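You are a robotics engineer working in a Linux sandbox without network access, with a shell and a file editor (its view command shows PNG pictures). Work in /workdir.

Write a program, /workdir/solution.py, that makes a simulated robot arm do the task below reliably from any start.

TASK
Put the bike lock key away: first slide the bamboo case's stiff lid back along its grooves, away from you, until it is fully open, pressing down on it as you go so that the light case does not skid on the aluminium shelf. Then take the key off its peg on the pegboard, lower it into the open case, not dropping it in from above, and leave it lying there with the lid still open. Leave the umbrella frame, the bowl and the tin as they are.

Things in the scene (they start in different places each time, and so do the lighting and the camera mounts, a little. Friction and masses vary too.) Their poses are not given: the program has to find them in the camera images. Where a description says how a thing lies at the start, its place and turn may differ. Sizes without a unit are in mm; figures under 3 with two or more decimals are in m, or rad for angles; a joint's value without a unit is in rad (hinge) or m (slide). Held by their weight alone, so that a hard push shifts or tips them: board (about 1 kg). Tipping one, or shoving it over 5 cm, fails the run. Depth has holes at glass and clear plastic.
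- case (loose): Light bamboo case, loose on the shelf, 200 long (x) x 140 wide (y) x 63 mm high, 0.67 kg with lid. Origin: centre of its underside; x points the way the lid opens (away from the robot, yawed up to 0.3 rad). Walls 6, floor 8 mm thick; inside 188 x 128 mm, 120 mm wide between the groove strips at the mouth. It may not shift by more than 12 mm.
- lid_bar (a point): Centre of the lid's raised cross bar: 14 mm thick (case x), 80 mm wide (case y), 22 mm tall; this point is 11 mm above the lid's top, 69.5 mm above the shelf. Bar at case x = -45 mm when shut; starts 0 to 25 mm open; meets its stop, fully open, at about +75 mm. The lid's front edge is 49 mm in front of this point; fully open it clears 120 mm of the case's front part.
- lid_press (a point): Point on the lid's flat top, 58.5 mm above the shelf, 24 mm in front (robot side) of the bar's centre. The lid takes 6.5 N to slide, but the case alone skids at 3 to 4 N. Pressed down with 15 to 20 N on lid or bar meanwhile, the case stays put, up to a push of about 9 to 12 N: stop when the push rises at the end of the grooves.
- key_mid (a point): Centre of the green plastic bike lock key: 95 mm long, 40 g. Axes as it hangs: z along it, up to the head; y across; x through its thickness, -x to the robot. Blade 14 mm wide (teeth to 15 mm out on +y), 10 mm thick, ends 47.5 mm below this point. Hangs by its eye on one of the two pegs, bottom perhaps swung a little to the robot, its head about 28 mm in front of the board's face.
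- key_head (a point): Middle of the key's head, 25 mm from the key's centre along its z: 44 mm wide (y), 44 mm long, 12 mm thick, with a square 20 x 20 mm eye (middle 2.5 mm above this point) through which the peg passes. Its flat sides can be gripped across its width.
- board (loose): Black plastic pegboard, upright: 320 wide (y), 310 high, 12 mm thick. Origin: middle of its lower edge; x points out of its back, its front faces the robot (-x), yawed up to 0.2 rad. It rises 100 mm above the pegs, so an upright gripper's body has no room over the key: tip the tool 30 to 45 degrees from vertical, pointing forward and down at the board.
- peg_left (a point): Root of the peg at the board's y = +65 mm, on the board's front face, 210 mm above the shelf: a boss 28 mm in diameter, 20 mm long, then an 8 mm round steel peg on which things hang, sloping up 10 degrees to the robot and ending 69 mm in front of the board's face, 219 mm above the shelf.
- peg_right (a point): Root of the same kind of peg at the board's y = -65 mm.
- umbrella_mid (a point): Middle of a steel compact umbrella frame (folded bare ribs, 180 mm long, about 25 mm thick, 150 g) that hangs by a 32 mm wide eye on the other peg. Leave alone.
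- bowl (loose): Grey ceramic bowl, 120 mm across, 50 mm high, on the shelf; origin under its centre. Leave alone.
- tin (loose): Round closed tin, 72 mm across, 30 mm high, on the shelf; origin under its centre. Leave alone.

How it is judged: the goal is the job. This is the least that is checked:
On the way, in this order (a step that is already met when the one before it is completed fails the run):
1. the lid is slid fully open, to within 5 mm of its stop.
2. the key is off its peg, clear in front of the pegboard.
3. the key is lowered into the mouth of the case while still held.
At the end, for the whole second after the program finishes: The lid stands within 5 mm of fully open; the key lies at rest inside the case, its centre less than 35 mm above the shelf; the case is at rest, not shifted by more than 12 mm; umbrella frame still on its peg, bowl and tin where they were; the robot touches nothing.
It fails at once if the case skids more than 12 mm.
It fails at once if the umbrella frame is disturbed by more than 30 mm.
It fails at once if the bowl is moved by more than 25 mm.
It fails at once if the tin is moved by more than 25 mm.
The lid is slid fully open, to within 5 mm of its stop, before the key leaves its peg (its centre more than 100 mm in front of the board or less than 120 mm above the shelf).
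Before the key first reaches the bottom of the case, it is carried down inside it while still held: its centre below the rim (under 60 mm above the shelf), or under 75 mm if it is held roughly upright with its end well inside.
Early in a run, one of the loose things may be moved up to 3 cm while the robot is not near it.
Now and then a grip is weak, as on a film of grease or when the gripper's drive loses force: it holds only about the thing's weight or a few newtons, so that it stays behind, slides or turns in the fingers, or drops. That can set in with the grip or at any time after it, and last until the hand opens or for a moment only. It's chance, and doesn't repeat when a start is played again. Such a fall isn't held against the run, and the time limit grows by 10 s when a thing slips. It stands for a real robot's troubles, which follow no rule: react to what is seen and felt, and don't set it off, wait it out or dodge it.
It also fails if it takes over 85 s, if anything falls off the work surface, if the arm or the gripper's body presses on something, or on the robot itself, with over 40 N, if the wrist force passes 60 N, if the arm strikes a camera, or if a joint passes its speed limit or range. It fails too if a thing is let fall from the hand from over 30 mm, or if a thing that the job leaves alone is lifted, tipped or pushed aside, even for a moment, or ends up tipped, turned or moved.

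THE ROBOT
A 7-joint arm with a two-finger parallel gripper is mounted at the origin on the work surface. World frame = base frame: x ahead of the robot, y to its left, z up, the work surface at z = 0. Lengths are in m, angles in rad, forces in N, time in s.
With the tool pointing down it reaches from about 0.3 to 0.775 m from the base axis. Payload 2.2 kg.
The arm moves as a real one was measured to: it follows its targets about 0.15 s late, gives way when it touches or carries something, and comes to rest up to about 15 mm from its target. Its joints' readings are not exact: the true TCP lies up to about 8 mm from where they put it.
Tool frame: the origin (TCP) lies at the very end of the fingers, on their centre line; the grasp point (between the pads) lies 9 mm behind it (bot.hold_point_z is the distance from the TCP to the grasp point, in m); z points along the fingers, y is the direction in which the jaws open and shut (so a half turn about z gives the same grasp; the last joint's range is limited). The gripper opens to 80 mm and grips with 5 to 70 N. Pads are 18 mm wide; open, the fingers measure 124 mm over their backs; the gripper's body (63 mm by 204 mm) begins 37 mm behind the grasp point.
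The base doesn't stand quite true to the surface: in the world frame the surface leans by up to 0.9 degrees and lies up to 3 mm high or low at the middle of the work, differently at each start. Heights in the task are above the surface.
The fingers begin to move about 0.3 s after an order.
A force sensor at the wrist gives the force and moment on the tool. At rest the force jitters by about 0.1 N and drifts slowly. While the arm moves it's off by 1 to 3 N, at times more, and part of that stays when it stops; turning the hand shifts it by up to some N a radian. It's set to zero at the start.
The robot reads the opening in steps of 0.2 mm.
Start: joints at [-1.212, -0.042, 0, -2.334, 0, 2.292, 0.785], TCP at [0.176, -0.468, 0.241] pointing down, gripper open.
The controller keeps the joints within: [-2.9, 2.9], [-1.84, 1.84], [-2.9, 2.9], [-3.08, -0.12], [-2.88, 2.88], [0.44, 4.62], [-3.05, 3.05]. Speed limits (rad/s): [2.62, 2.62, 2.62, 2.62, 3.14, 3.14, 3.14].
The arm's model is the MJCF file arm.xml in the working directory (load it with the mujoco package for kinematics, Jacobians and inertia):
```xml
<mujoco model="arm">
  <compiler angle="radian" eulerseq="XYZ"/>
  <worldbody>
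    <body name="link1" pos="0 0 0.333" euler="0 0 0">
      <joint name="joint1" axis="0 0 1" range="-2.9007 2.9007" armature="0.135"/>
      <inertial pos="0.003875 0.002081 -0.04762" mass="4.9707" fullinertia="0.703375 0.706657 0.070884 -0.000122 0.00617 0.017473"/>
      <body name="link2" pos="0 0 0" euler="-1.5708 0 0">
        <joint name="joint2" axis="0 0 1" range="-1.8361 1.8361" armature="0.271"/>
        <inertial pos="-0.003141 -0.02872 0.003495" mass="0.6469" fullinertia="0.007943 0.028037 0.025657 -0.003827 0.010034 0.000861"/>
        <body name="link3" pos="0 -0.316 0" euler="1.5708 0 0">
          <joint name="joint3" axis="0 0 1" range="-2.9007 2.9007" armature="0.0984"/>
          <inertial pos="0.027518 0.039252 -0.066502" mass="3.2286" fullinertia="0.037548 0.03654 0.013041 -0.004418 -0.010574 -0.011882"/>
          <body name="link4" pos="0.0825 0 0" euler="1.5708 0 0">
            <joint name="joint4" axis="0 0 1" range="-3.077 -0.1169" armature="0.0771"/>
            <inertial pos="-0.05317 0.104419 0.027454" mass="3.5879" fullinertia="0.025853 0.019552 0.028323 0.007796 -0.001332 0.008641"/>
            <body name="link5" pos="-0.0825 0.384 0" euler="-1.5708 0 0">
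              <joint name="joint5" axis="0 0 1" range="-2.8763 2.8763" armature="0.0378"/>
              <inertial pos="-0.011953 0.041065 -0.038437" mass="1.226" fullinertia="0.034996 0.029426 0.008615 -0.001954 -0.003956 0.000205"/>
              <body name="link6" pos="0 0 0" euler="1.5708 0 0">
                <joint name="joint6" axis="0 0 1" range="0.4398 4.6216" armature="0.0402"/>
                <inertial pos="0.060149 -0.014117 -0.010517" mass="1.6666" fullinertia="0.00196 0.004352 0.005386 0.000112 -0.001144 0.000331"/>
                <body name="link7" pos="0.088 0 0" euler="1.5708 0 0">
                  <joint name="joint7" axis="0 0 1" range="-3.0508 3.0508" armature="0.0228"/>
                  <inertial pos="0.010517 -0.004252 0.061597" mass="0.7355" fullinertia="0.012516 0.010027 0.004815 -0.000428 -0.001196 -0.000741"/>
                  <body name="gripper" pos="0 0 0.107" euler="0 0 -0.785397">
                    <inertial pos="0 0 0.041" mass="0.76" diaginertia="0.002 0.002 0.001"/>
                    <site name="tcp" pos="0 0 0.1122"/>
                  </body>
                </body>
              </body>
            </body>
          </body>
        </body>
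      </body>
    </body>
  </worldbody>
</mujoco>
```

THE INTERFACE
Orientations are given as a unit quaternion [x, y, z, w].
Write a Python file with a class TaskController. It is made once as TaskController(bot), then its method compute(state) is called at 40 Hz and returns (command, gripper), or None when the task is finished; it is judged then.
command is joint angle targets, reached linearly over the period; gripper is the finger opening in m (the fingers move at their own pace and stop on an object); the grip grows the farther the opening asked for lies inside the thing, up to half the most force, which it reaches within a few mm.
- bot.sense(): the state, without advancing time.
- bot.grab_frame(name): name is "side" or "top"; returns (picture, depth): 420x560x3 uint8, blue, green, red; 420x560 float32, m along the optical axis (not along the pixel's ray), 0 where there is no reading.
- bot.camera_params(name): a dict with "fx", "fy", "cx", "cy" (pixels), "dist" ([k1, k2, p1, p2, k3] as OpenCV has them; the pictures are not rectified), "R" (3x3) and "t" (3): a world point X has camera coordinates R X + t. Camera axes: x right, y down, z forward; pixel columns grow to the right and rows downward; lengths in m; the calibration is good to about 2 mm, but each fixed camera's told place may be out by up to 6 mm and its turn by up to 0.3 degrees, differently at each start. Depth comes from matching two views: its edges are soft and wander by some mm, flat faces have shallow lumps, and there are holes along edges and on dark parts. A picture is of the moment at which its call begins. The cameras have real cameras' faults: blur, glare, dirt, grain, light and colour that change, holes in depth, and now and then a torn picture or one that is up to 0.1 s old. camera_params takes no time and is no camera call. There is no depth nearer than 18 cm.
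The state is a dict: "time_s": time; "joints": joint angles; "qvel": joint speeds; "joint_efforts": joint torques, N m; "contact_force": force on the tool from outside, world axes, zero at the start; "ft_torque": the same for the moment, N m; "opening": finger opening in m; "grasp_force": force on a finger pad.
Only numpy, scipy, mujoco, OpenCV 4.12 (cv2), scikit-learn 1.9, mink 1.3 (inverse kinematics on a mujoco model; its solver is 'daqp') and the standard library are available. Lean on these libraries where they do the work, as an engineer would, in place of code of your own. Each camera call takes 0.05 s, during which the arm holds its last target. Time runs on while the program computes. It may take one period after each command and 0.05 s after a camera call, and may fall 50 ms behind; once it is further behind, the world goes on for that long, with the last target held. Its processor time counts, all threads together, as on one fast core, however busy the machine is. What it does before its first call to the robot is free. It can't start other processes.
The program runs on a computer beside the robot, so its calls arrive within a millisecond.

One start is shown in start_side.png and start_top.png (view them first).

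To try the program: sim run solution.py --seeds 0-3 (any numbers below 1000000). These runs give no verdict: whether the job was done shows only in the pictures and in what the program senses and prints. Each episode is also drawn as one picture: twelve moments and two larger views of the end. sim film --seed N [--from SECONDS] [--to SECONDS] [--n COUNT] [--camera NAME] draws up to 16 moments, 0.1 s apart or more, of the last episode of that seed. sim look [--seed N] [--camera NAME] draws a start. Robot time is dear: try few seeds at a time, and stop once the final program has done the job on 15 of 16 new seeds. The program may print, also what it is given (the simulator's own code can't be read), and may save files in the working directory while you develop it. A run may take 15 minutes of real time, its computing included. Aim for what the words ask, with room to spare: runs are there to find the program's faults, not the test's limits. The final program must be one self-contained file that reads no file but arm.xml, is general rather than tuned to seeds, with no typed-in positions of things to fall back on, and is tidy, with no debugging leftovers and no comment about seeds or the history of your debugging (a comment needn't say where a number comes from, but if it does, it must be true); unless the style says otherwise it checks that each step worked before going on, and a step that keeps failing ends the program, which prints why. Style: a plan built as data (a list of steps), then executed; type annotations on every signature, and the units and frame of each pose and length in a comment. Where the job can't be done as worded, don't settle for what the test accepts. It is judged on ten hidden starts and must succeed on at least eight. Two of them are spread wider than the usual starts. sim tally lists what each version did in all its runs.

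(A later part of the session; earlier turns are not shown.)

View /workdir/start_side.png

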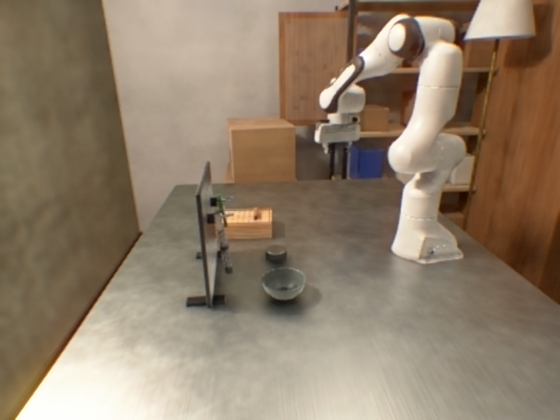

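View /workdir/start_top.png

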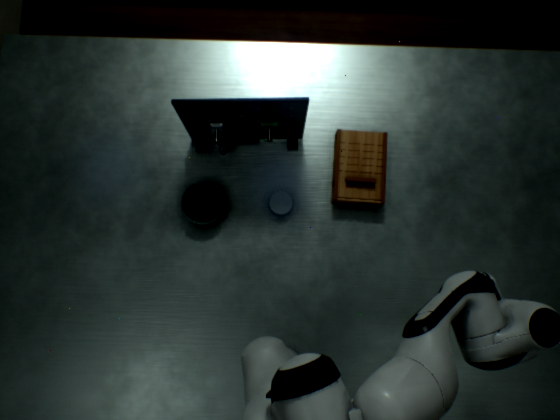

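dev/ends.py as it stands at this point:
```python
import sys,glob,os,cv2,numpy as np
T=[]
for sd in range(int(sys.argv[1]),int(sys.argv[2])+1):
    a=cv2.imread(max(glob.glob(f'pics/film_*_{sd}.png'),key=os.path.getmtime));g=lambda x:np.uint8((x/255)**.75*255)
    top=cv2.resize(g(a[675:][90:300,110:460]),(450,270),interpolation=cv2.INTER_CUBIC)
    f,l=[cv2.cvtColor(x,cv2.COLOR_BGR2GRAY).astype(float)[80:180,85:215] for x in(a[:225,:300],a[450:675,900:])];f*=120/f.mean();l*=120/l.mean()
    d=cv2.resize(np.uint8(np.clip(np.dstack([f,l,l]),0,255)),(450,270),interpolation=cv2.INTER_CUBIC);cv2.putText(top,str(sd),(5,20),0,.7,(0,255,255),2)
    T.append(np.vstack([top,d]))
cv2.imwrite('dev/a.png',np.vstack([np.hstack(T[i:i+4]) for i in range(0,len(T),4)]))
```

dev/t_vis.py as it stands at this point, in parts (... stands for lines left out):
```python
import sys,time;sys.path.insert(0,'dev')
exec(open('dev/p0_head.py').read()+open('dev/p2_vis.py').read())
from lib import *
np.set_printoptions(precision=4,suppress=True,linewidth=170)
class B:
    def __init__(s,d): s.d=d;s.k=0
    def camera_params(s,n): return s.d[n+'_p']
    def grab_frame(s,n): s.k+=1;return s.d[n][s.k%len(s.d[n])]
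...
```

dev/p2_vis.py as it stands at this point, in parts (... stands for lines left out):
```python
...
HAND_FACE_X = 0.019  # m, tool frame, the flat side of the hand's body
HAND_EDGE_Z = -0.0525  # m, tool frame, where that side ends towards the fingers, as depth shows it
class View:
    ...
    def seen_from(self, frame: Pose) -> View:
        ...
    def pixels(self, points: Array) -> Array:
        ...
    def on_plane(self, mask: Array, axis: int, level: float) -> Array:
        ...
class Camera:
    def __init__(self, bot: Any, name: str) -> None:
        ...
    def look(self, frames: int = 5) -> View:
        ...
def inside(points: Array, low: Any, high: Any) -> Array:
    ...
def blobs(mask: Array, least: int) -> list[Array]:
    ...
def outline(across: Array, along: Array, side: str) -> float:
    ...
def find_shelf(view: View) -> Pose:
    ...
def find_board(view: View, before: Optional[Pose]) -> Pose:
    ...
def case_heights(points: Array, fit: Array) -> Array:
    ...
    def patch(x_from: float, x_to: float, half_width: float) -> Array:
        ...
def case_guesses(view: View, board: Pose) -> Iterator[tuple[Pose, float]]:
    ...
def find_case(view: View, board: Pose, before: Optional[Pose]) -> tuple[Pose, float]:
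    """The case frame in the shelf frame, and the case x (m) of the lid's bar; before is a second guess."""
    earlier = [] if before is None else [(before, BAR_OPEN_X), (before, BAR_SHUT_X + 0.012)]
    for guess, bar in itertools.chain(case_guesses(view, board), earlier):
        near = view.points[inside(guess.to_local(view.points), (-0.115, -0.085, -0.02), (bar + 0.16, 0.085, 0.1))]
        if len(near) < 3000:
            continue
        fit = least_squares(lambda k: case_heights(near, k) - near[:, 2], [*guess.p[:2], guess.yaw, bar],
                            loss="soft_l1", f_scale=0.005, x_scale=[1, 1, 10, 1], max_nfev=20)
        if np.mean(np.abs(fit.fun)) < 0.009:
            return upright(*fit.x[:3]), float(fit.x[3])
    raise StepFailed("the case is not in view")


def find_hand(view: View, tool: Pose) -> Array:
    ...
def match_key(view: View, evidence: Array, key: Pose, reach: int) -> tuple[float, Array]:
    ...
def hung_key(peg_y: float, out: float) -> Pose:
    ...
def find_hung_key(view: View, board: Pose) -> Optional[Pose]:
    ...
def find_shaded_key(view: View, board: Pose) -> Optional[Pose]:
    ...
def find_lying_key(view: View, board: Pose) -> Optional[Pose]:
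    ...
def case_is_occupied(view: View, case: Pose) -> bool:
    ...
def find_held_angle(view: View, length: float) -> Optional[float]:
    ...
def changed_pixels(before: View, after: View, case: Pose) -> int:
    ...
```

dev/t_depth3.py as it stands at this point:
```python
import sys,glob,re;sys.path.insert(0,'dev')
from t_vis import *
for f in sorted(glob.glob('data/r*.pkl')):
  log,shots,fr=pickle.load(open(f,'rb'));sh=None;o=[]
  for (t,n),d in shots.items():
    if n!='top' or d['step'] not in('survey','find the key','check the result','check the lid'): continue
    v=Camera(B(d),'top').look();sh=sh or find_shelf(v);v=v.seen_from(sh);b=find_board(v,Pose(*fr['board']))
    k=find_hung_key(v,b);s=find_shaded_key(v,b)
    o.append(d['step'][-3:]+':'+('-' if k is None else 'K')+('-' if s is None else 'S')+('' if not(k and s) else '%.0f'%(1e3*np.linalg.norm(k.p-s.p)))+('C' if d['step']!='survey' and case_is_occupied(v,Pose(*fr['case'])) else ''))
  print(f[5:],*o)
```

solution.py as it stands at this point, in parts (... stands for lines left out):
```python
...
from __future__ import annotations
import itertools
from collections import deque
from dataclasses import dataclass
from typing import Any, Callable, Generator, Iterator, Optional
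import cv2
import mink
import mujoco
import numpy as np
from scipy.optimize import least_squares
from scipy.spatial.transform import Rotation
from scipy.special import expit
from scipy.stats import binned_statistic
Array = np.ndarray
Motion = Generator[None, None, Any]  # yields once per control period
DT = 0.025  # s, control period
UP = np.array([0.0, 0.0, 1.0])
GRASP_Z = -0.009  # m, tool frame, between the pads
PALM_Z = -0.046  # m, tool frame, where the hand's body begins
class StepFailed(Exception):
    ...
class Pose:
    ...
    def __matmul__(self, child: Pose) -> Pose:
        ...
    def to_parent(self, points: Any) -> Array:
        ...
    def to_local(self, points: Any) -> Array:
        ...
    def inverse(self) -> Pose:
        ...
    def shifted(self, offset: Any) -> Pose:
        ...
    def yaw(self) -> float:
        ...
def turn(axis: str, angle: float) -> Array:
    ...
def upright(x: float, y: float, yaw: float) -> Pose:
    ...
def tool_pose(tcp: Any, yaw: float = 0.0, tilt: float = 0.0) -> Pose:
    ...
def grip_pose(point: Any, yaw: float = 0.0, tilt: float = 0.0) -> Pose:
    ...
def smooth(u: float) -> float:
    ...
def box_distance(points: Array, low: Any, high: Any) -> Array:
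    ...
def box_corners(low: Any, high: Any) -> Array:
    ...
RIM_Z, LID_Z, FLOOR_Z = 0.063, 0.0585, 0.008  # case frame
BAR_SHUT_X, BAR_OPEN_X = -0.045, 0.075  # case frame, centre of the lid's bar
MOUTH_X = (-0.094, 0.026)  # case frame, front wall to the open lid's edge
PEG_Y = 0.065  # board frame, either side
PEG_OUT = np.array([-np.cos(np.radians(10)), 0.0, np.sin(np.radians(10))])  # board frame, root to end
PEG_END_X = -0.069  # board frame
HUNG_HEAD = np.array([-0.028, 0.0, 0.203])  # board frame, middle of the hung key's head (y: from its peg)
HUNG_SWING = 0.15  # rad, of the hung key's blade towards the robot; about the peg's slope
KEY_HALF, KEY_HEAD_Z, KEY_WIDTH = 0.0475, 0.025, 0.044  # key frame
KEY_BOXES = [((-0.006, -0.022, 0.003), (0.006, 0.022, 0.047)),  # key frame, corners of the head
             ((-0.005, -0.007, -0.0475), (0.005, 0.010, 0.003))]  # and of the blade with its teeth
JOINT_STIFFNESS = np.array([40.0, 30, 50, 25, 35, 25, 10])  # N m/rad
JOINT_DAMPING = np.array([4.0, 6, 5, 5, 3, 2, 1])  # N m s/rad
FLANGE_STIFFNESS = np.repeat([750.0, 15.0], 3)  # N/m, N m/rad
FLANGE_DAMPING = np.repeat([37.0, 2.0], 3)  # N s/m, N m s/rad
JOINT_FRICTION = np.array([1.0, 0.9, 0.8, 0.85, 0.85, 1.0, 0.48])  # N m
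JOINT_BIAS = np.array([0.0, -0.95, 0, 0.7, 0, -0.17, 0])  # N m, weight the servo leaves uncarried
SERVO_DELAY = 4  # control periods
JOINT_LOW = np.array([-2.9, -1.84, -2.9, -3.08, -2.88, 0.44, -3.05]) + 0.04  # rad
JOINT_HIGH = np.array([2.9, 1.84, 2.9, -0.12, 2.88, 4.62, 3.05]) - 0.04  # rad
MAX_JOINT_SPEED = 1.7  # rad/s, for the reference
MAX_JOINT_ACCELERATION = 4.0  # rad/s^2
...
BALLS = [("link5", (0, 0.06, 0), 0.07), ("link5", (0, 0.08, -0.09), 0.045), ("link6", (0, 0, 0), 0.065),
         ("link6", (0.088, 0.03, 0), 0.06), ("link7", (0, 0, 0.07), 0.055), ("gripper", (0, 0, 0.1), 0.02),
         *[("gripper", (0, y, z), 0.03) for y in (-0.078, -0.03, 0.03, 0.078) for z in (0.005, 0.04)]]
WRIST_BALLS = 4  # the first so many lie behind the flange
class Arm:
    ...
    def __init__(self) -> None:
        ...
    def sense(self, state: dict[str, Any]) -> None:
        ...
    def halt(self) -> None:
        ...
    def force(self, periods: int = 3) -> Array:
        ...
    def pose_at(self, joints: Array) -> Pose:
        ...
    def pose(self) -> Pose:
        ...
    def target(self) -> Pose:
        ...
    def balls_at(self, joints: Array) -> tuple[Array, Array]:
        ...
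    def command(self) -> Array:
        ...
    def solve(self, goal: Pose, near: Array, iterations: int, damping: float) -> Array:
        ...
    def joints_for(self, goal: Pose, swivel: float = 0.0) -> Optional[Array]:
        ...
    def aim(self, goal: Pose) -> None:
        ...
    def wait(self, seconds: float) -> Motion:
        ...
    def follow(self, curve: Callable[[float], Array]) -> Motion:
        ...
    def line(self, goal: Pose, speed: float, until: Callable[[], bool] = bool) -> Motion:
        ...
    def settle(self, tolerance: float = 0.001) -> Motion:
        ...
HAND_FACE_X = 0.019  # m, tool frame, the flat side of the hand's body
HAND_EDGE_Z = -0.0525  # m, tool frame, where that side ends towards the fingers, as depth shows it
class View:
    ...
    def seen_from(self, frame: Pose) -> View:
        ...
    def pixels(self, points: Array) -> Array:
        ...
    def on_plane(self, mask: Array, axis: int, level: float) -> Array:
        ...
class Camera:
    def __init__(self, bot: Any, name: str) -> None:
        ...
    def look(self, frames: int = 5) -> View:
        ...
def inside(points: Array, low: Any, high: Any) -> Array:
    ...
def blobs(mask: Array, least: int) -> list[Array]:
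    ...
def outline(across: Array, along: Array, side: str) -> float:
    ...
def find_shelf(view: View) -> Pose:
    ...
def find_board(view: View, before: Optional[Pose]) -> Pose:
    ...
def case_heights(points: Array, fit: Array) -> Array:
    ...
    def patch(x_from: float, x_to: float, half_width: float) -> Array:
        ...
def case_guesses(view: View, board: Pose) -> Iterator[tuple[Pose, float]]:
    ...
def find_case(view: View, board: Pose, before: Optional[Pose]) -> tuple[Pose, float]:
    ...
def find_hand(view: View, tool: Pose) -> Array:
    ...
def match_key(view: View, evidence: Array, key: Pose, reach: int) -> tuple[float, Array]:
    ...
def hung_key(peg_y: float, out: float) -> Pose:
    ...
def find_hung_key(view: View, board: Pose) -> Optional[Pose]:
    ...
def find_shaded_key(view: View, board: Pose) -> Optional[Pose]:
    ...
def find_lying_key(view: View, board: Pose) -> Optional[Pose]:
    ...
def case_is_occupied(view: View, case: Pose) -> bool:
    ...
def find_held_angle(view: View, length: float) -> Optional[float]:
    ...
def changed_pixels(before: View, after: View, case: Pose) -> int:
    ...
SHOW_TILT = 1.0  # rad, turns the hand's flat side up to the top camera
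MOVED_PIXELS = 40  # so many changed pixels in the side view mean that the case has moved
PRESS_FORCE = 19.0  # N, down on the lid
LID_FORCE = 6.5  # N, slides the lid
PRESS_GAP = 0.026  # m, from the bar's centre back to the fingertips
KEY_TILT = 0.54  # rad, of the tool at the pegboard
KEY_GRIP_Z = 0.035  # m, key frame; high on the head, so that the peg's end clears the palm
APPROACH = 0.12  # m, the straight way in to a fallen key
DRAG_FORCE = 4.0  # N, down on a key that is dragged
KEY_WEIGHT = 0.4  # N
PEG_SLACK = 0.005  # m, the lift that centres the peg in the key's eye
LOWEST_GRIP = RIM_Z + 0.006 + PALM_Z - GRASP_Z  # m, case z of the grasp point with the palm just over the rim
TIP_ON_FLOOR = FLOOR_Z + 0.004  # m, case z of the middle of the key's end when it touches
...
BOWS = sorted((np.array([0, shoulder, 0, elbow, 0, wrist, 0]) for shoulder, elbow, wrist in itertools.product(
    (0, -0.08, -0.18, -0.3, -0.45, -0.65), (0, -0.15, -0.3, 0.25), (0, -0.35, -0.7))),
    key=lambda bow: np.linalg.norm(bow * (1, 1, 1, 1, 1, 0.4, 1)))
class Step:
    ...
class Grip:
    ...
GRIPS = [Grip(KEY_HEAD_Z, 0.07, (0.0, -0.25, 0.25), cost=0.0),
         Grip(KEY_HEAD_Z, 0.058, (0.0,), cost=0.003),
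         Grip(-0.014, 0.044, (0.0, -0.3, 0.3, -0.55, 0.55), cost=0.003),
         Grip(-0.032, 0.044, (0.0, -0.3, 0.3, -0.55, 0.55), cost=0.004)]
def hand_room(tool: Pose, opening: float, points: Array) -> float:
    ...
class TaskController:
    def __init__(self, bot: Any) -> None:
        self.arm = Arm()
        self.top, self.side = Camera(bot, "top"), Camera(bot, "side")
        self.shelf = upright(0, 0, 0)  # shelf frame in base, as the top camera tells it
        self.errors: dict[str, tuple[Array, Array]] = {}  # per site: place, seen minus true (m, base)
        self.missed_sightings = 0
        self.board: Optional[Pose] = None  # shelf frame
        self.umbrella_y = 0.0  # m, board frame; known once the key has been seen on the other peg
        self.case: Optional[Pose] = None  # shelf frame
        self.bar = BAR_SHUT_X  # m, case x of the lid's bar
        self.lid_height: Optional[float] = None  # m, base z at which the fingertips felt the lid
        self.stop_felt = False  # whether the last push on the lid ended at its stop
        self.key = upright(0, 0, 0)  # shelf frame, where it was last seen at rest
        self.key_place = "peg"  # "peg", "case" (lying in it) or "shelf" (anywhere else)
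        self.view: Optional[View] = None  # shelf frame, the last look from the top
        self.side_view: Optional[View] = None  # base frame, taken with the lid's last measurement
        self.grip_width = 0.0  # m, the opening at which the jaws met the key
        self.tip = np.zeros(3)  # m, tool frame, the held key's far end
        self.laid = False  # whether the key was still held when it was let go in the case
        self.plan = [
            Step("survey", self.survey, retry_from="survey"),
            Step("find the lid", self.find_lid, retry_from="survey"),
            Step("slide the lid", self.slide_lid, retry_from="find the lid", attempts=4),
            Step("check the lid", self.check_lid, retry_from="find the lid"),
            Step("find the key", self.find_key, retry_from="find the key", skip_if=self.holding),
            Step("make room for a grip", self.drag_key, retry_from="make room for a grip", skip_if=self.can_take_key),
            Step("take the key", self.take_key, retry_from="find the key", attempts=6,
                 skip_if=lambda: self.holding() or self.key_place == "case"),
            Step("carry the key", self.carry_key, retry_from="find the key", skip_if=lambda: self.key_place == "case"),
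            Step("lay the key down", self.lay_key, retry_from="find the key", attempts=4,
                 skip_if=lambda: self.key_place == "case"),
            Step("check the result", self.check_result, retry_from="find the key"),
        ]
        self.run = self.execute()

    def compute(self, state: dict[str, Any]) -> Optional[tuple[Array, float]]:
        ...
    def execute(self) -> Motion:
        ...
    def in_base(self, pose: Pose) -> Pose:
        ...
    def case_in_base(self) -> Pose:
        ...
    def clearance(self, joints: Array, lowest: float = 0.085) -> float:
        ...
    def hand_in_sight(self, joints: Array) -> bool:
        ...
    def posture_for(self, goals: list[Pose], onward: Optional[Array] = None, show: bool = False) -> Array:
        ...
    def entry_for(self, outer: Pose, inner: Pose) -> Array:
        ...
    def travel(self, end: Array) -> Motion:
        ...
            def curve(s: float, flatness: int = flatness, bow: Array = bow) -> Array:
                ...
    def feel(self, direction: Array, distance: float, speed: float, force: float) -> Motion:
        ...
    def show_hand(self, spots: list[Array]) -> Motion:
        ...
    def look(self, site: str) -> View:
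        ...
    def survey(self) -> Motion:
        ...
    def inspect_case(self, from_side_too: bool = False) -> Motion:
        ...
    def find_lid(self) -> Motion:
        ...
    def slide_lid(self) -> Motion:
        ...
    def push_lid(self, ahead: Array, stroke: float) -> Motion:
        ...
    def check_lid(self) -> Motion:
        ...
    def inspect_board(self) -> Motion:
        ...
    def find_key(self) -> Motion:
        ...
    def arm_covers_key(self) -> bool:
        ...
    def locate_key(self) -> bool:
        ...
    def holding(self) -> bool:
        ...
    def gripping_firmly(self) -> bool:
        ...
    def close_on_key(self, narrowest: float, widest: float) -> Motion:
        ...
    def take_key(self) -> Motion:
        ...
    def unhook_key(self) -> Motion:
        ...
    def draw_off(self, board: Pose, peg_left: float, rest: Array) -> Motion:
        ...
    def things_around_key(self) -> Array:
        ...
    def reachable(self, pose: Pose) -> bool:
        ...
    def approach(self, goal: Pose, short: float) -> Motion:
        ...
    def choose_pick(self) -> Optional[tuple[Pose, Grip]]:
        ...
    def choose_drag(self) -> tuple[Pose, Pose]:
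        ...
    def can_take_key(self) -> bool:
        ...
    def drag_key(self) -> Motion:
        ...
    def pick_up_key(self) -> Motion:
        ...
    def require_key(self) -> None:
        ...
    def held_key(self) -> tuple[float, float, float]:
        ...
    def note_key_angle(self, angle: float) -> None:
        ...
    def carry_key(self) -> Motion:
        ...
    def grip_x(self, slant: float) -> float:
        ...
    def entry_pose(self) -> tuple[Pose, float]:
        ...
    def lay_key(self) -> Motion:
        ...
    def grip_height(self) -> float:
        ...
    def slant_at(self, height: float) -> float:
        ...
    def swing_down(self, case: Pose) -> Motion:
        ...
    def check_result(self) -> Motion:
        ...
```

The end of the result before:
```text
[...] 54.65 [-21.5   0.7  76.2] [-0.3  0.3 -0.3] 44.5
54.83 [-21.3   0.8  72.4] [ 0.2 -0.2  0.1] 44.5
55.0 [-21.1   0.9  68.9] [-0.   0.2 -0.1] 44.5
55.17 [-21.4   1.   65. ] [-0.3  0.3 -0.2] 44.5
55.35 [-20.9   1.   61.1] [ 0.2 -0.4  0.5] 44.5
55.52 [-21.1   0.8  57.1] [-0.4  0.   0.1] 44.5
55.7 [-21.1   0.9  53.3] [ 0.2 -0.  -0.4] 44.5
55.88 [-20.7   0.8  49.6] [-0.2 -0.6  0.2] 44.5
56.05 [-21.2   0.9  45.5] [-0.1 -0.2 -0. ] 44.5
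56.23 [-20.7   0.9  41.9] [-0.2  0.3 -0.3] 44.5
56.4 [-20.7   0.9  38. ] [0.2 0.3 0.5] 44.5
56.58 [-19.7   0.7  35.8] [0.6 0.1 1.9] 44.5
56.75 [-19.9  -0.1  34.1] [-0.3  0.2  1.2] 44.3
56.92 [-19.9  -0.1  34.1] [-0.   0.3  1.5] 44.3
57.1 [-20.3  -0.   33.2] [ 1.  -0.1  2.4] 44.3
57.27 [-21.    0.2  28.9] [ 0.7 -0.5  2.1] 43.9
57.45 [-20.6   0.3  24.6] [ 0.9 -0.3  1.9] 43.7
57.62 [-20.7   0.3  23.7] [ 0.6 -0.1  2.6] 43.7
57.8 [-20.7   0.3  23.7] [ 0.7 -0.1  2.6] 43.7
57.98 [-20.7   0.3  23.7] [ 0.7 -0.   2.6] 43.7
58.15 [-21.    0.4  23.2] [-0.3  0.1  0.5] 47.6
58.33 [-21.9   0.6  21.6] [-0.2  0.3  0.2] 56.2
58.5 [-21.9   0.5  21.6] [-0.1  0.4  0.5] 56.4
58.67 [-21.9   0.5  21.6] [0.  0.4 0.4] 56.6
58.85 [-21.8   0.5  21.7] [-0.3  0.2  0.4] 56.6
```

```bash
cd /workdir && python - <<'E'
import sys;sys.path.insert(0,'dev')
from t_vis import *
log,shots,fr=pickle.load(open('data/r312.pkl','rb'));sh=None;I=[]
for (t,n),d in shots.items():
    if n!='top':continue
    v=Camera(B(d),'top').look();sh=sh or find_shelf(v);v=v.seen_from(sh);b=find_board(v,Pose(*fr['board']))
    if t<15:continue
    g=list(case_guesses(v,b));print(round(t,1),[(x.p[:2],round(x.yaw,3),round(y,4)) for x,y in g])
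    for guess,bar in g+[(upright(.45,-.221,-.277),.075)]:
        near = v.points[inside(guess.to_local(v.points), (-0.115, -0.085, -0.02), (bar + 0.16, 0.085, 0.1))]
        fit = least_squares(lambda k: case_heights(near, k) - near[:, 2], [*guess.p[:2], guess.yaw, bar],loss="soft_l1", f_scale=0.005, x_scale=[1, 1, 10, 1], max_nfev=20)
        print('   ',fit.x,fit.nfev,np.mean(np.abs(fit.fun)).round(5),len(near))
    u,w=v.pixels(np.array([.45,-.22,.05]))[0].astype(int);I.append(np.uint8(np.clip(np.nan_to_num(v.points[...,2])*3000,0,255))[w-90:w+70,u-50:u+50])
cv2.imwrite('dev/a.png',cv2.resize(np.hstack(I),None,fx=3,fy=3,interpolation=0))
E
```

View /workdir/dev/a.png

```text
15.1 [(array([ 0.4494, -0.2198]), -0.298, 0.075)]
    [ 0.4505 -0.2209 -0.2776  0.0779] 8 0.00489 7121
    [ 0.4505 -0.2209 -0.2776  0.0779] 7 0.00491 7109
18.1 [(array([ 0.4494, -0.2198]), -0.288, 0.075)]
    [ 0.4502 -0.2212 -0.2787  0.0777] 8 0.00451 7204
    [ 0.4502 -0.2212 -0.2787  0.0777] 7 0.00454 7193
37.5 [(array([ 0.473 , -0.2279]), -0.278, 0.0526)]
    [ 0.4545 -0.2224 -0.2767  0.0718] 13 0.00615 6545
    [ 0.4509 -0.2213 -0.2765  0.0756] 6 0.00621 7128
38.9 [(array([ 0.4482, -0.2198]), -0.301, 0.075)]
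    [ 0.4498 -0.2212 -0.2754  0.0773] 7 0.00616 7198
    [ 0.4498 -0.2212 -0.2754  0.0773] 6 0.00621 7175
41.9 [(array([ 0.4489, -0.2199]), -0.297, 0.075)]
    [ 0.45   -0.2211 -0.277   0.0766] 8 0.00615 7225
    [ 0.45   -0.2211 -0.277   0.0766] 6 0.00616 7208
61.8 [(array([ 0.4749, -0.229 ]), -0.256, 0.0502)]
    [ 0.4549 -0.2229 -0.2748  0.0735] 15 0.00483 6436
    [ 0.4503 -0.2215 -0.2745  0.0784] 6 0.00504 7059
```

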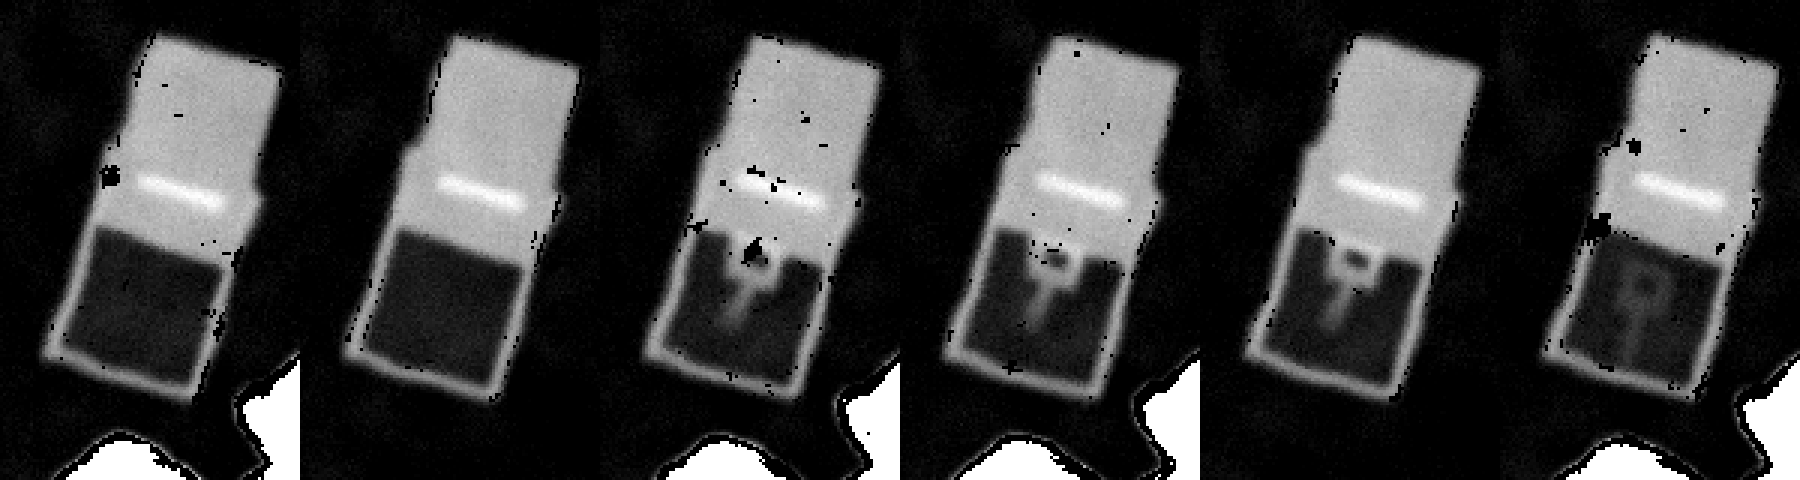

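```bash
cd /workdir && python - <<'E'
p=open('dev/p2_vis.py').read()
a=p.index('    for guess, bar in itertools.chain(case_guesses');b=p.index('    raise StepFailed("the case is not in view")')
p=p[:a]+'''    for case, bar in itertools.chain(case_guesses(view, board), earlier):
        misfit = np.inf
        for _ in range(3):  # a poor guess cuts off part of the case, so fit again around the result
            near = view.points[inside(case.to_local(view.points), (-0.115, -0.085, -0.02), (bar + 0.16, 0.085, 0.1))]
            if len(near) < 3000:
                break
            fit = least_squares(lambda k: case_heights(near, k) - near[:, 2], [*case.p[:2], case.yaw, bar],
                                loss="soft_l1", f_scale=0.005, x_scale=[1, 1, 10, 1], max_nfev=20)
            moved = np.linalg.norm(fit.x[:2] - case.p[:2])
            case, bar, misfit = upright(*fit.x[:3]), float(fit.x[3]), np.mean(np.abs(fit.fun))
            if moved < 0.004:
                break
        if misfit < 0.009:
            return case, bar
'''+p[b:]
open('dev/p2_vis.py','w').write(p)
E
cat > dev/t_case.py <<'E'
import sys,glob;sys.path.insert(0,'dev')
from t_vis import *
for f in sorted(glob.glob('data/r*.pkl')):
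  log,shots,fr=pickle.load(open(f,'rb'));sh=None;c=None;o=[]
  for (t,n),d in shots.items():
    if n!='top' or d['step'] in('find the key','make room for a grip'): continue
    v=Camera(B(d),'top').look();sh=sh or find_shelf(v);v=v.seen_from(sh);b=find_board(v,Pose(*fr['board']));t0=time.process_time();c,bar=find_case(v,b,c);dt=time.process_time()-t0
    if not o: c0=c
    o.append('%4.1f/%5.1f(%.2f)'%(1e3*c0.to_local(c.p)[0],bar*1e3,dt))
  print(f[5:],*o)
E
python dev/t_case.py; python dev/t_depth3.py | grep -c 'ult:--C';  python dev/t_depth3.py | grep -v 'ult:--C'
```

```text
r1.pkl  0.0/-37.7(0.07) -0.4/-37.4(0.06) -0.9/ 74.8(0.08) -0.4/ 73.8(0.08)
r10.pkl  0.0/-30.4(0.07)  0.3/-30.7(0.08)  0.0/ 79.8(0.09)  0.3/ 79.7(0.09)
r100.pkl  0.0/-18.0(0.11) -0.5/-18.0(0.11) -0.3/ 78.8(0.12)  0.1/ 78.6(0.12)
r101.pkl  0.0/-37.0(0.10) -0.3/-37.1(0.10)  0.2/ 75.7(0.09)  0.1/ 76.0(0.10)
r1017.pkl  0.0/-40.7(0.11)  0.9/-40.8(0.09)  0.5/ 77.3(0.13)  0.1/ 77.7(0.11)
r102.pkl  0.0/-26.3(0.09)  0.2/-27.3(0.10) -0.7/ 80.1(0.12) -0.5/ 79.1(0.10)
r103.pkl  0.0/-22.1(0.09)  0.2/-21.4(0.10) -0.4/ 78.8(0.19)  0.2/ 78.2(0.18)
r12.pkl  0.0/-36.2(0.08) -0.7/-35.3(0.09) -0.1/ 77.1(0.12)
r13.pkl  0.0/-44.7(0.09)  0.2/-44.6(0.09) -0.1/ 77.2(0.13)  0.3/ 76.8(0.12)
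r14.pkl  0.0/-27.4(0.10)  0.0/-27.6(0.09)  0.1/ 77.4(0.13)  0.3/ 77.1(0.13)
r15.pkl  0.0/-28.3(0.11) -0.5/-27.3(0.12) -0.2/ 80.8(0.16) -0.5/ 80.7(0.16)
r16.pkl  0.0/-28.6(0.09)  0.3/-29.0(0.10) -0.9/ 78.9(0.14) -0.5/ 78.2(0.13)
r17.pkl  0.0/-40.7(0.10)  0.9/-40.8(0.10)  0.5/ 77.3(0.12)  0.1/ 77.7(0.12)
r2.pkl  0.0/-27.5(0.11)  1.7/-28.2(0.12)  0.8/ 78.0(0.11)  1.5/ 77.4(0.12)
r205.pkl  0.0/-33.5(0.15)  1.0/-33.5(0.12)  1.1/ 79.9(0.14)  1.1/ 79.5(0.11)
r207.pkl  0.0/-22.3(0.10) -0.3/-23.1(0.09) -0.2/ 78.6(0.12)  0.3/ 77.4(0.16)
r3.pkl  0.0/-44.1(0.09) -0.0/-44.0(0.09) -0.8/ 76.0(0.11) -1.0/ 76.5(0.18) -0.3/ 75.1(0.12) -0.8/ 76.3(0.19)
r312.pkl  0.0/-30.0(0.11)  0.1/-29.5(0.10) -0.0/ 77.9(0.13)  0.4/ 75.6(0.26) -0.1/ 78.4(0.32)
r4.pkl  0.0/-27.2(0.10) -0.0/-27.2(0.09)  0.2/ 78.2(0.11)  0.7/ 76.9(0.15)
r5.pkl  0.0/-44.5(0.07)  0.0/-44.8(0.10)  0.4/ 81.2(0.13)  0.3/ 81.0(0.09)
r6.pkl  0.0/-19.2(0.10)  0.2/-19.4(0.11)  1.1/ 75.7(0.12)  0.4/ 76.2(0.13)  0.3/ 76.5(0.13) -0.0/ 76.0(0.11)
r7.pkl  0.0/-37.8(0.12)  0.4/-37.5(0.11)  0.3/ 77.7(0.11)  1.0/ 77.7(0.12)
r8.pkl  0.0/-23.8(0.09)  0.8/-24.9(0.12)  0.6/ 76.3(0.13)  0.6/ 76.4(0.11)  0.7/ 76.0(0.13)  0.8/ 75.9(0.18)
r9.pkl  0.0/-25.4(0.08)  0.5/-24.9(0.10)  0.1/ 80.3(0.12) -1.2/ 81.9(0.10)
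22
r12.pkl vey:KS1 lid:KS3 key:KS3 key:-- key:-- key:-- key:--
r16.pkl vey:KS6 lid:KS5 key:KS5 key:-- ult:--
```

```bash
cd /workdir && cat dev/p0_head.py dev/p1_arm.py dev/p2_vis.py dev/p3_task.py > solution.py; awk 'length>120' solution.py; python -m pyflakes solution.py 2>&1 | head -3; md5sum solution.py; sim run solution.py --seeds 400-403 | grep -v drawn && python dev/ends.py 400 403
```

View /workdir/dev/a.png

```text
4cedf75993069cedf155da0394ab5150  solution.py
seed 400: ran (39.59 s, 0.57 s of it while the program computed)
  peaks (forces smoothed over 0.04 s; joint_speed as a share of its limit): {'wrist_N': 21.98, 'joint_speed': 0.56}
  printed:
    Done: the key lies in the open case.
seed 401: ran (40.56 s, 0.63 s of it while the program computed)
  peaks (forces smoothed over 0.04 s; joint_speed as a share of its limit): {'wrist_N': 21.68, 'joint_speed': 0.55}
  printed:
    Done: the key lies in the open case.
seed 402: ran (38.53 s, 0.68 s of it while the program computed)
  peaks (forces smoothed over 0.04 s; joint_speed as a share of its limit): {'wrist_N': 21.91, 'joint_speed': 0.55}
  printed:
    Done: the key lies in the open case.
seed 403: ran (39.57 s, 0.64 s of it while the program computed)
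  peaks (forces smoothed over 0.04 s; joint_speed as a share of its limit): {'wrist_N': 21.97, 'joint_speed': 0.55}
  printed:
    Done: the key lies in the open case.
4 run
```

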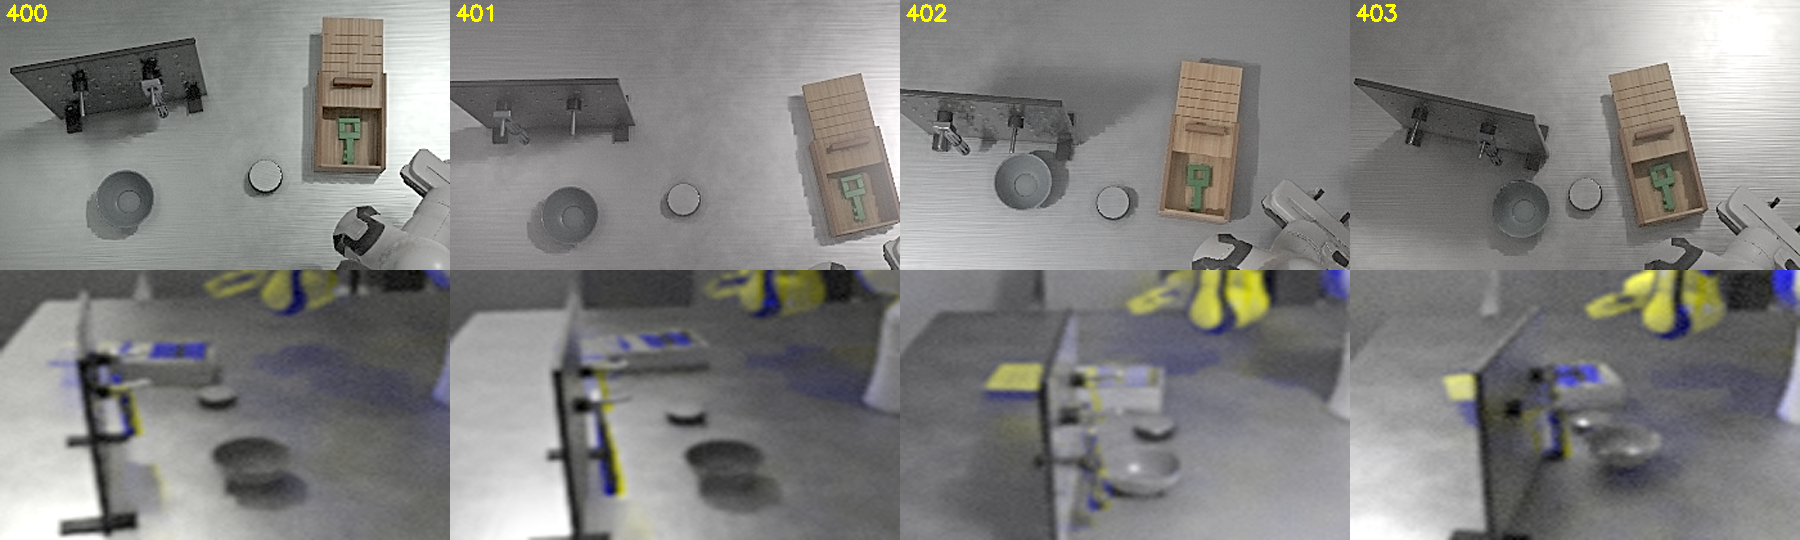

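```bash
cd /workdir && sim run solution.py --seeds 404-407 | grep -v drawn && python dev/ends.py 404 407
```

View /workdir/dev/a.png

```text
seed 404: ran (41.45 s, 0.6 s of it while the program computed)
  peaks (forces smoothed over 0.04 s; joint_speed as a share of its limit): {'wrist_N': 22.1, 'joint_speed': 0.55}
  printed:
    Done: the key lies in the open case.
seed 405: ran (40.77 s, 0.77 s of it while the program computed)
  peaks (forces smoothed over 0.04 s; joint_speed as a share of its limit): {'wrist_N': 21.9, 'joint_speed': 0.55}
  printed:
    Done: the key lies in the open case.
seed 406: ran (48.19 s, 0.59 s of it while the program computed)
  peaks (forces smoothed over 0.04 s; joint_speed as a share of its limit): {'wrist_N': 21.98, 'joint_speed': 0.56}
  printed:
    25.1 s: 'take the key' failed: the grip on the key did not hold (2 N at an opening of 44 mm)
    Done: the key lies in the open case.
seed 407: ran (47.98 s, 0.75 s of it while the program computed)
  peaks (forces smoothed over 0.04 s; joint_speed as a share of its limit): {'wrist_N': 22.44, 'joint_speed': 0.55}
  printed:
    25.2 s: 'take the key' failed: the grip on the key did not hold (1 N at an opening of 44 mm)
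    Done: the key lies in the open case.
4 run
```

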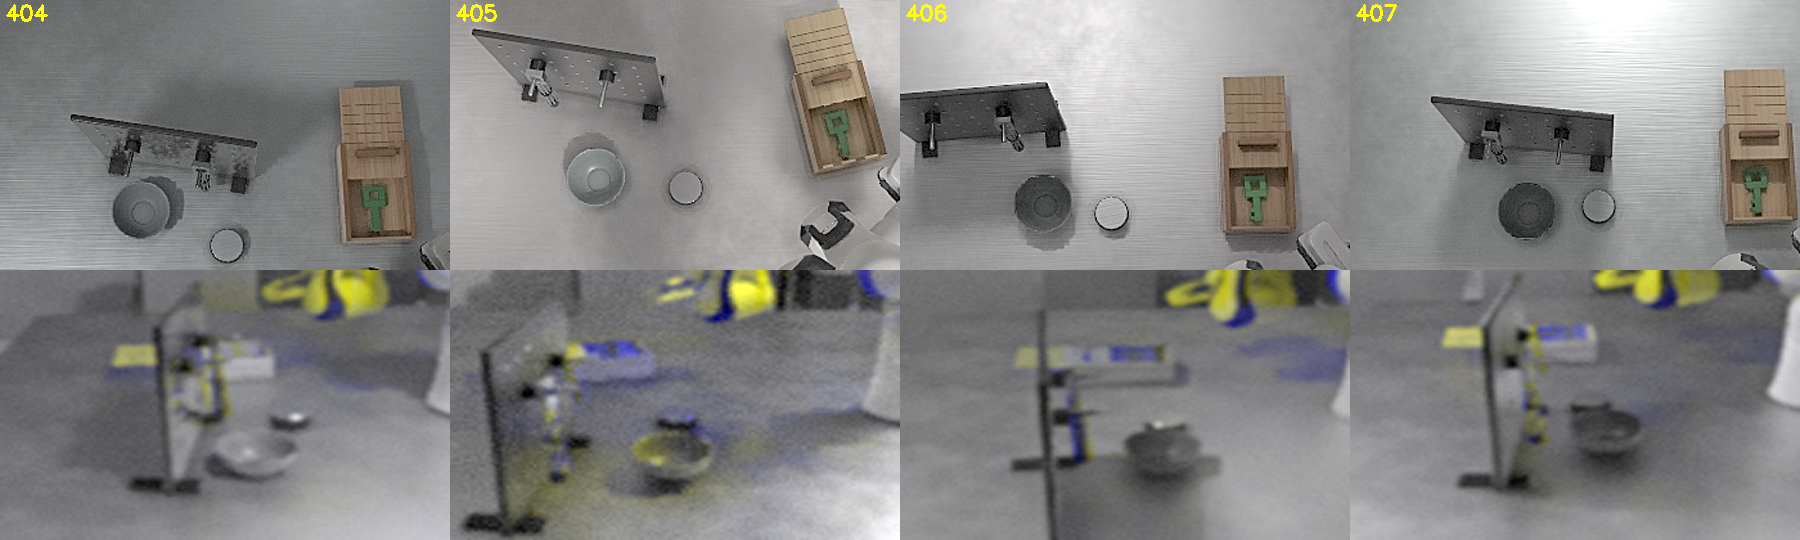

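```bash
cd /workdir && sim run solution.py --seeds 408-411 | grep -v drawn && python dev/ends.py 408 411
```

View /workdir/dev/a.png

```text
seed 408: ran (40.16 s, 0.53 s of it while the program computed)
  peaks (forces smoothed over 0.04 s; joint_speed as a share of its limit): {'wrist_N': 22.01, 'joint_speed': 0.55}
  printed:
    0.0 s: 'survey' failed: the pegboard is not in view
    Done: the key lies in the open case.
seed 409: ran (39.96 s, 0.53 s of it while the program computed)
  peaks (forces smoothed over 0.04 s; joint_speed as a share of its limit): {'wrist_N': 22.27, 'joint_speed': 0.56}
  printed:
    Done: the key lies in the open case.
seed 410: ran (47.49 s, 0.47 s of it while the program computed)
  peaks (forces smoothed over 0.04 s; joint_speed as a share of its limit): {'wrist_N': 22.04, 'joint_speed': 0.56}
  printed:
    24.8 s: 'take the key' failed: the grip on the key did not hold (3 N at an opening of 44 mm)
    Done: the key lies in the open case.
seed 411: ran (40.38 s, 0.58 s of it while the program computed)
  peaks (forces smoothed over 0.04 s; joint_speed as a share of its limit): {'wrist_N': 21.79, 'joint_speed': 0.55}
  printed:
    Done: the key lies in the open case.
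4 run
```

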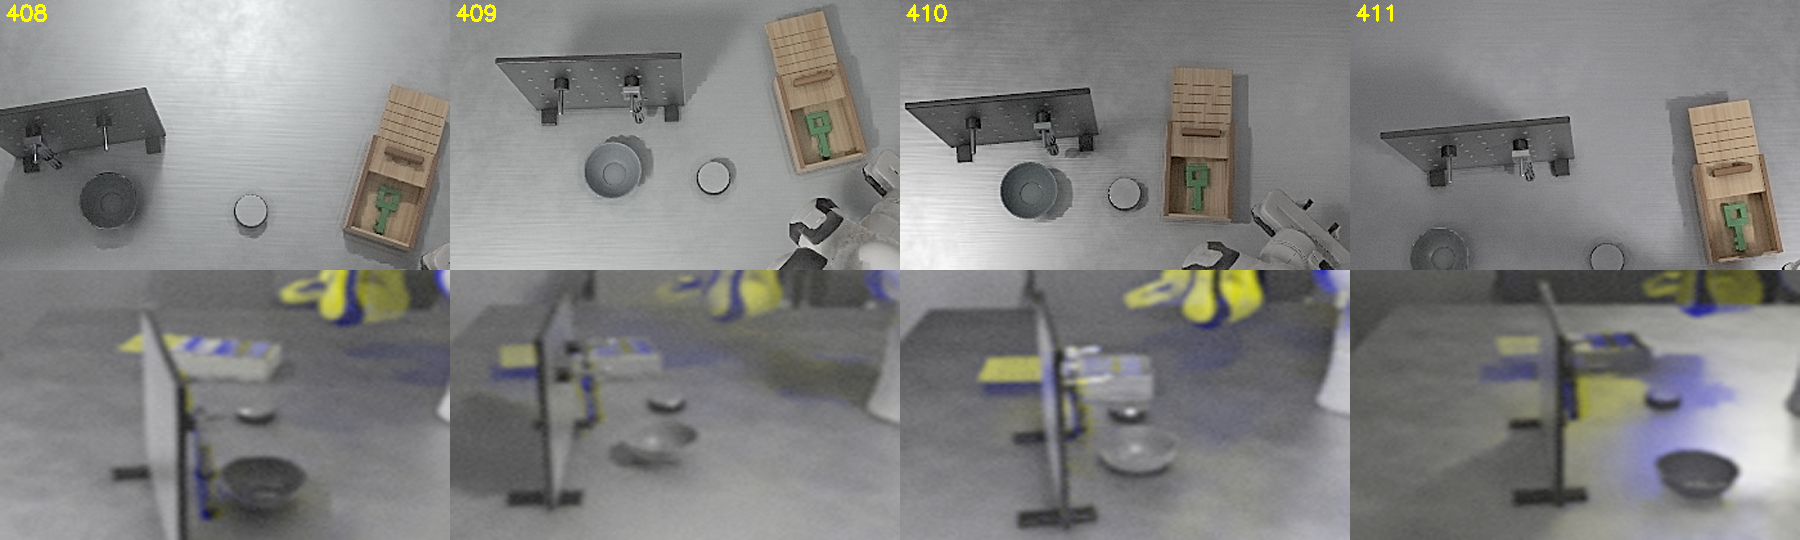

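```bash
cd /workdir && cat > dev/grab.py <<'E'
import pickle
class TaskController:
    def __init__(s,b): s.b=b
    def compute(s,st):
        pickle.dump({'top':[s.b.grab_frame('top') for _ in range(24)],'top_p':s.b.camera_params('top')},open('/workdir/data/g408.pkl','wb'))
E
sim run dev/grab.py --seeds 408 | head -2; python - <<'E'
import sys;sys.path.insert(0,'dev')
from t_vis import *
d=pickle.load(open('data/g408.pkl','rb'));cam=Camera(B(d),'top');I=[]
for i in range(8):
    v=cam.look(3);v=v.seen_from(find_shelf(v));mask=inside(v.points,(0.36,-0.6,0.1),(0.95,0.6,0.285));o=[]
    for blob in blobs(mask,300):
        points=v.points[blob]
        slope,x=least_squares(lambda k:k[0]*points[:,1]+k[1]-points[:,0],[0.0,np.median(points[:,0])],loss="cauchy",f_scale=0.002).x
        face=upright(x,0,-np.arctan(slope));l=face.to_local(points);l=l[abs(l[:,0])<.006]
        r,le=(outline(l[:,2],l[:,1],s) for s in('min','max'));o.append((len(points),len(l),round(slope,2),round(le-r,3)))
    print(o);I.append((mask*255).astype(np.uint8)[110:230,60:280])
cv2.imwrite('dev/a.png',cv2.resize(np.vstack([np.hstack(I[:4]),np.hstack(I[4:])]),None,fx=2,fy=2,interpolation=0))
E
```

View /workdir/dev/a.png

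```text
seed 408: ran (2.5 s)
  peaks (forces smoothed over 0.04 s; joint_speed as a share of its limit): {'wrist_N': 0.06, 'joint_speed': 0.0}
[(2898, 2313, np.float64(-0.19), 0.306)]
[(2872, 2249, np.float64(-0.18), 0.307)]
[(2746, 2137, np.float64(-0.18), 0.303)]
[(2921, 2273, np.float64(-0.19), 0.306)]
[(1492, 1181, np.float64(-0.2), 0.158), (1169, 893, np.float64(-0.14), 0.118)]
[(2876, 2291, np.float64(-0.18), 0.305)]
[(2839, 2191, np.float64(-0.18), 0.304)]
[(2879, 2275, np.float64(-0.18), 0.304)]
```

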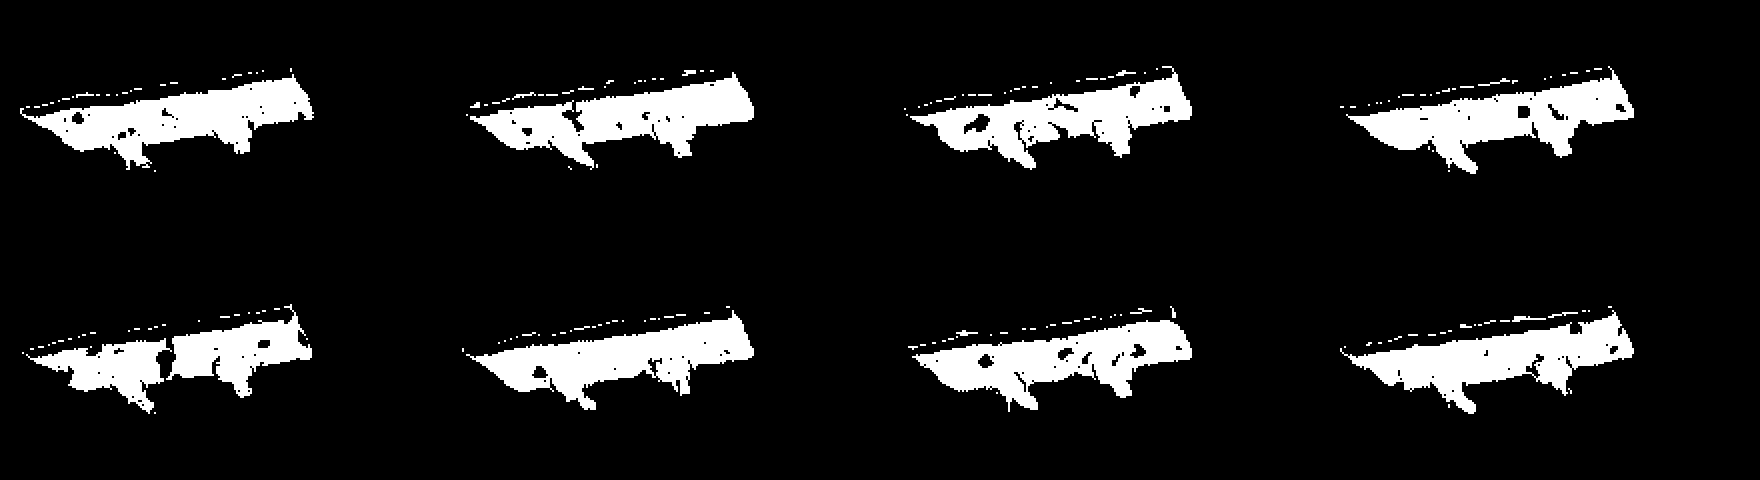

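```bash
cd /workdir && sim run solution.py --seeds 412-415 | grep -v drawn && python dev/ends.py 412 415; md5sum solution.py
```

View /workdir/dev/a.png

```text
seed 412: ran (39.36 s, 0.68 s of it while the program computed)
  peaks (forces smoothed over 0.04 s; joint_speed as a share of its limit): {'wrist_N': 22.03, 'joint_speed': 0.55}
  printed:
    Done: the key lies in the open case.
seed 413: ran (38.49 s, 0.57 s of it while the program computed)
  peaks (forces smoothed over 0.04 s; joint_speed as a share of its limit): {'wrist_N': 21.96, 'joint_speed': 0.56}
  printed:
    Done: the key lies in the open case.
seed 414: ran (38.64 s, 0.49 s of it while the program computed)
  peaks (forces smoothed over 0.04 s; joint_speed as a share of its limit): {'wrist_N': 22.21, 'joint_speed': 0.55}
  printed:
    Done: the key lies in the open case.
seed 415: ran (38.48 s, 0.43 s of it while the program computed)
  peaks (forces smoothed over 0.04 s; joint_speed as a share of its limit): {'wrist_N': 21.91, 'joint_speed': 0.55}
  printed:
    Done: the key lies in the open case.
4 run
4cedf75993069cedf155da0394ab5150  solution.py
```

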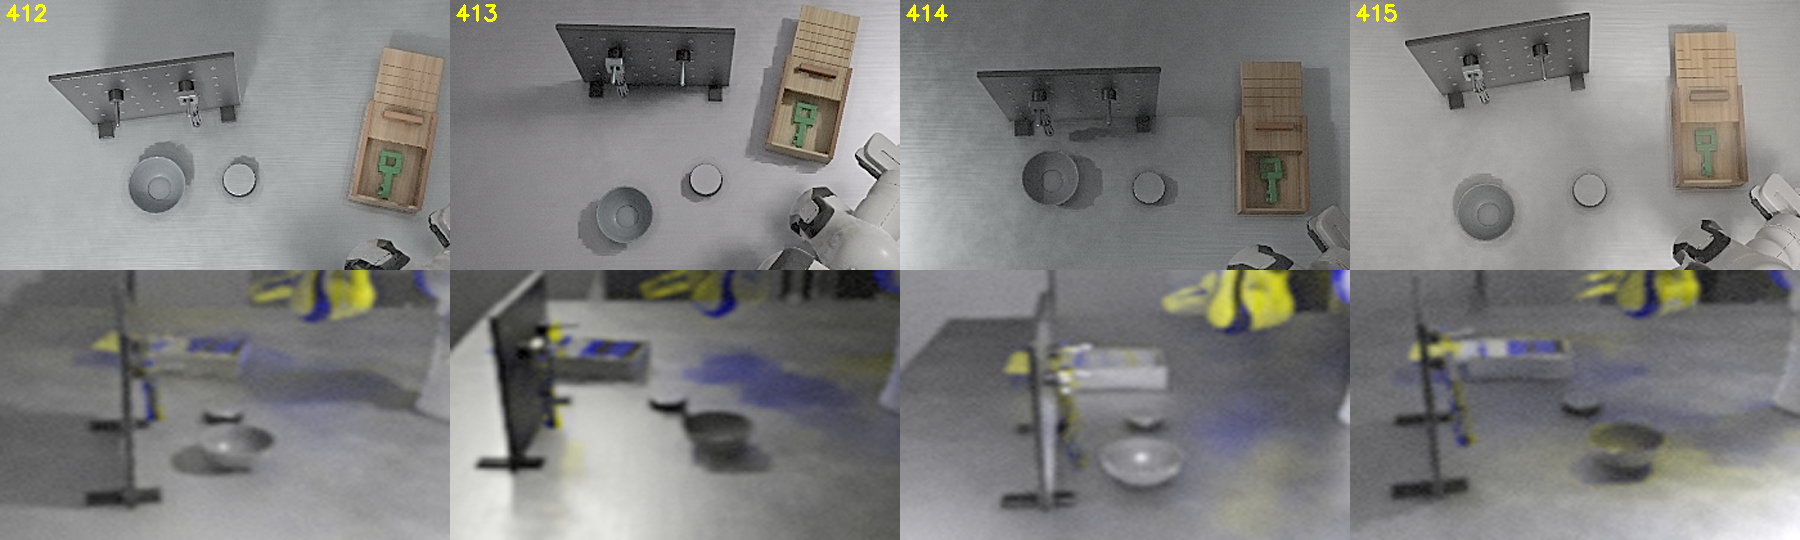

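```bash
cd /workdir && sim tally | tail -12; wc -l solution.py; grep -nE "print\(|open\(|seed|debug|TODO" solution.py; python - <<'E'
import ast,re
s=open('solution.py').read();t=ast.parse(s)
for n in ast.walk(t):
    if isinstance(n,ast.FunctionDef):
        if n.returns is None or any(a.annotation is None and a.arg!='self' for a in n.args.args): print('unannotated',n.name)
        if len(re.findall(r'\b'+n.name+r'\b',s))<2: print('unused',n.name)
for c in set(re.findall(r'\b[A-Z][A-Z_]{2,}\b',s)):
    if len(re.findall(r'\b'+c+r'\b',s))<2: print('once',c)
E
```

```text
version 12, dev/dbg.py: 3 runs, on seeds 14-16; peak wrist force 22 N, highest fall 88 mm, largest shift of a thing to be left alone 9 mm
version 13, dev/dbg.py: 1 runs, on seeds 17; peak wrist force 22 N, highest fall 3 mm, largest shift of a thing to be left alone 9 mm
version 14, dev/dbg.py: 4 runs, on seeds 100-103; peak wrist force 22 N, highest fall 5 mm, largest shift of a thing to be left alone 12 mm
version 15, dev/dbg.py: 2 runs, on seeds 2,103; peak wrist force 22 N, highest fall 4 mm, largest shift of a thing to be left alone 9 mm
version 16, dev/dbg.py: 1 runs, on seeds 17; peak wrist force 22 N, highest fall 3 mm, largest shift of a thing to be left alone 9 mm
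version 17, solution.py: 8 runs, on seeds 200-207; peak wrist force 23 N, highest fall 5 mm, largest shift of a thing to be left alone 9 mm
version 18, dev/dbg.py: 2 runs, on seeds 205,207; peak wrist force 22 N, highest fall 4 mm, largest shift of a thing to be left alone 9 mm
version 19, dev/dbg.py: 2 runs, on seeds 207,312; peak wrist force 22 N, highest fall 4 mm, largest shift of a thing to be left alone 9 mm
version 20, solution.py: 16 runs, on seeds 300-315; peak wrist force 22 N, highest fall 5 mm, largest shift of a thing to be left alone 9 mm
version 21, dev/dbg.py: 1 runs, on seeds 312; peak wrist force 22 N, highest fall 7 mm, largest shift of a thing to be left alone 9 mm
version 22, solution.py as it stands: 16 runs, on seeds 400-415; peak wrist force 22 N, highest fall 5 mm, largest shift of a thing to be left alone 9 mm
version 23, dev/grab.py: 1 runs, on seeds 408; peak wrist force 0 N, highest fall 0 mm, largest shift of a thing to be left alone 7 mm
1273 solution.py
690:                print(f"{self.arm.state['time_s']:.1f} s: '{step.name}' failed: {failure}")
692:                    print(f"Giving up: '{step.name}' failed {step.attempts} times.")
696:            print("Done: the key lies in the open case.")
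698:            print("The key lies in the open case, but it slipped in; the hand cannot reach it there to lay it again.")
unused __matmul__
unused compute
once FRONT
once INTER_LINEAR
once TM_CCOEFF_NORMED
once FACE
once CC_STAT_AREA
```

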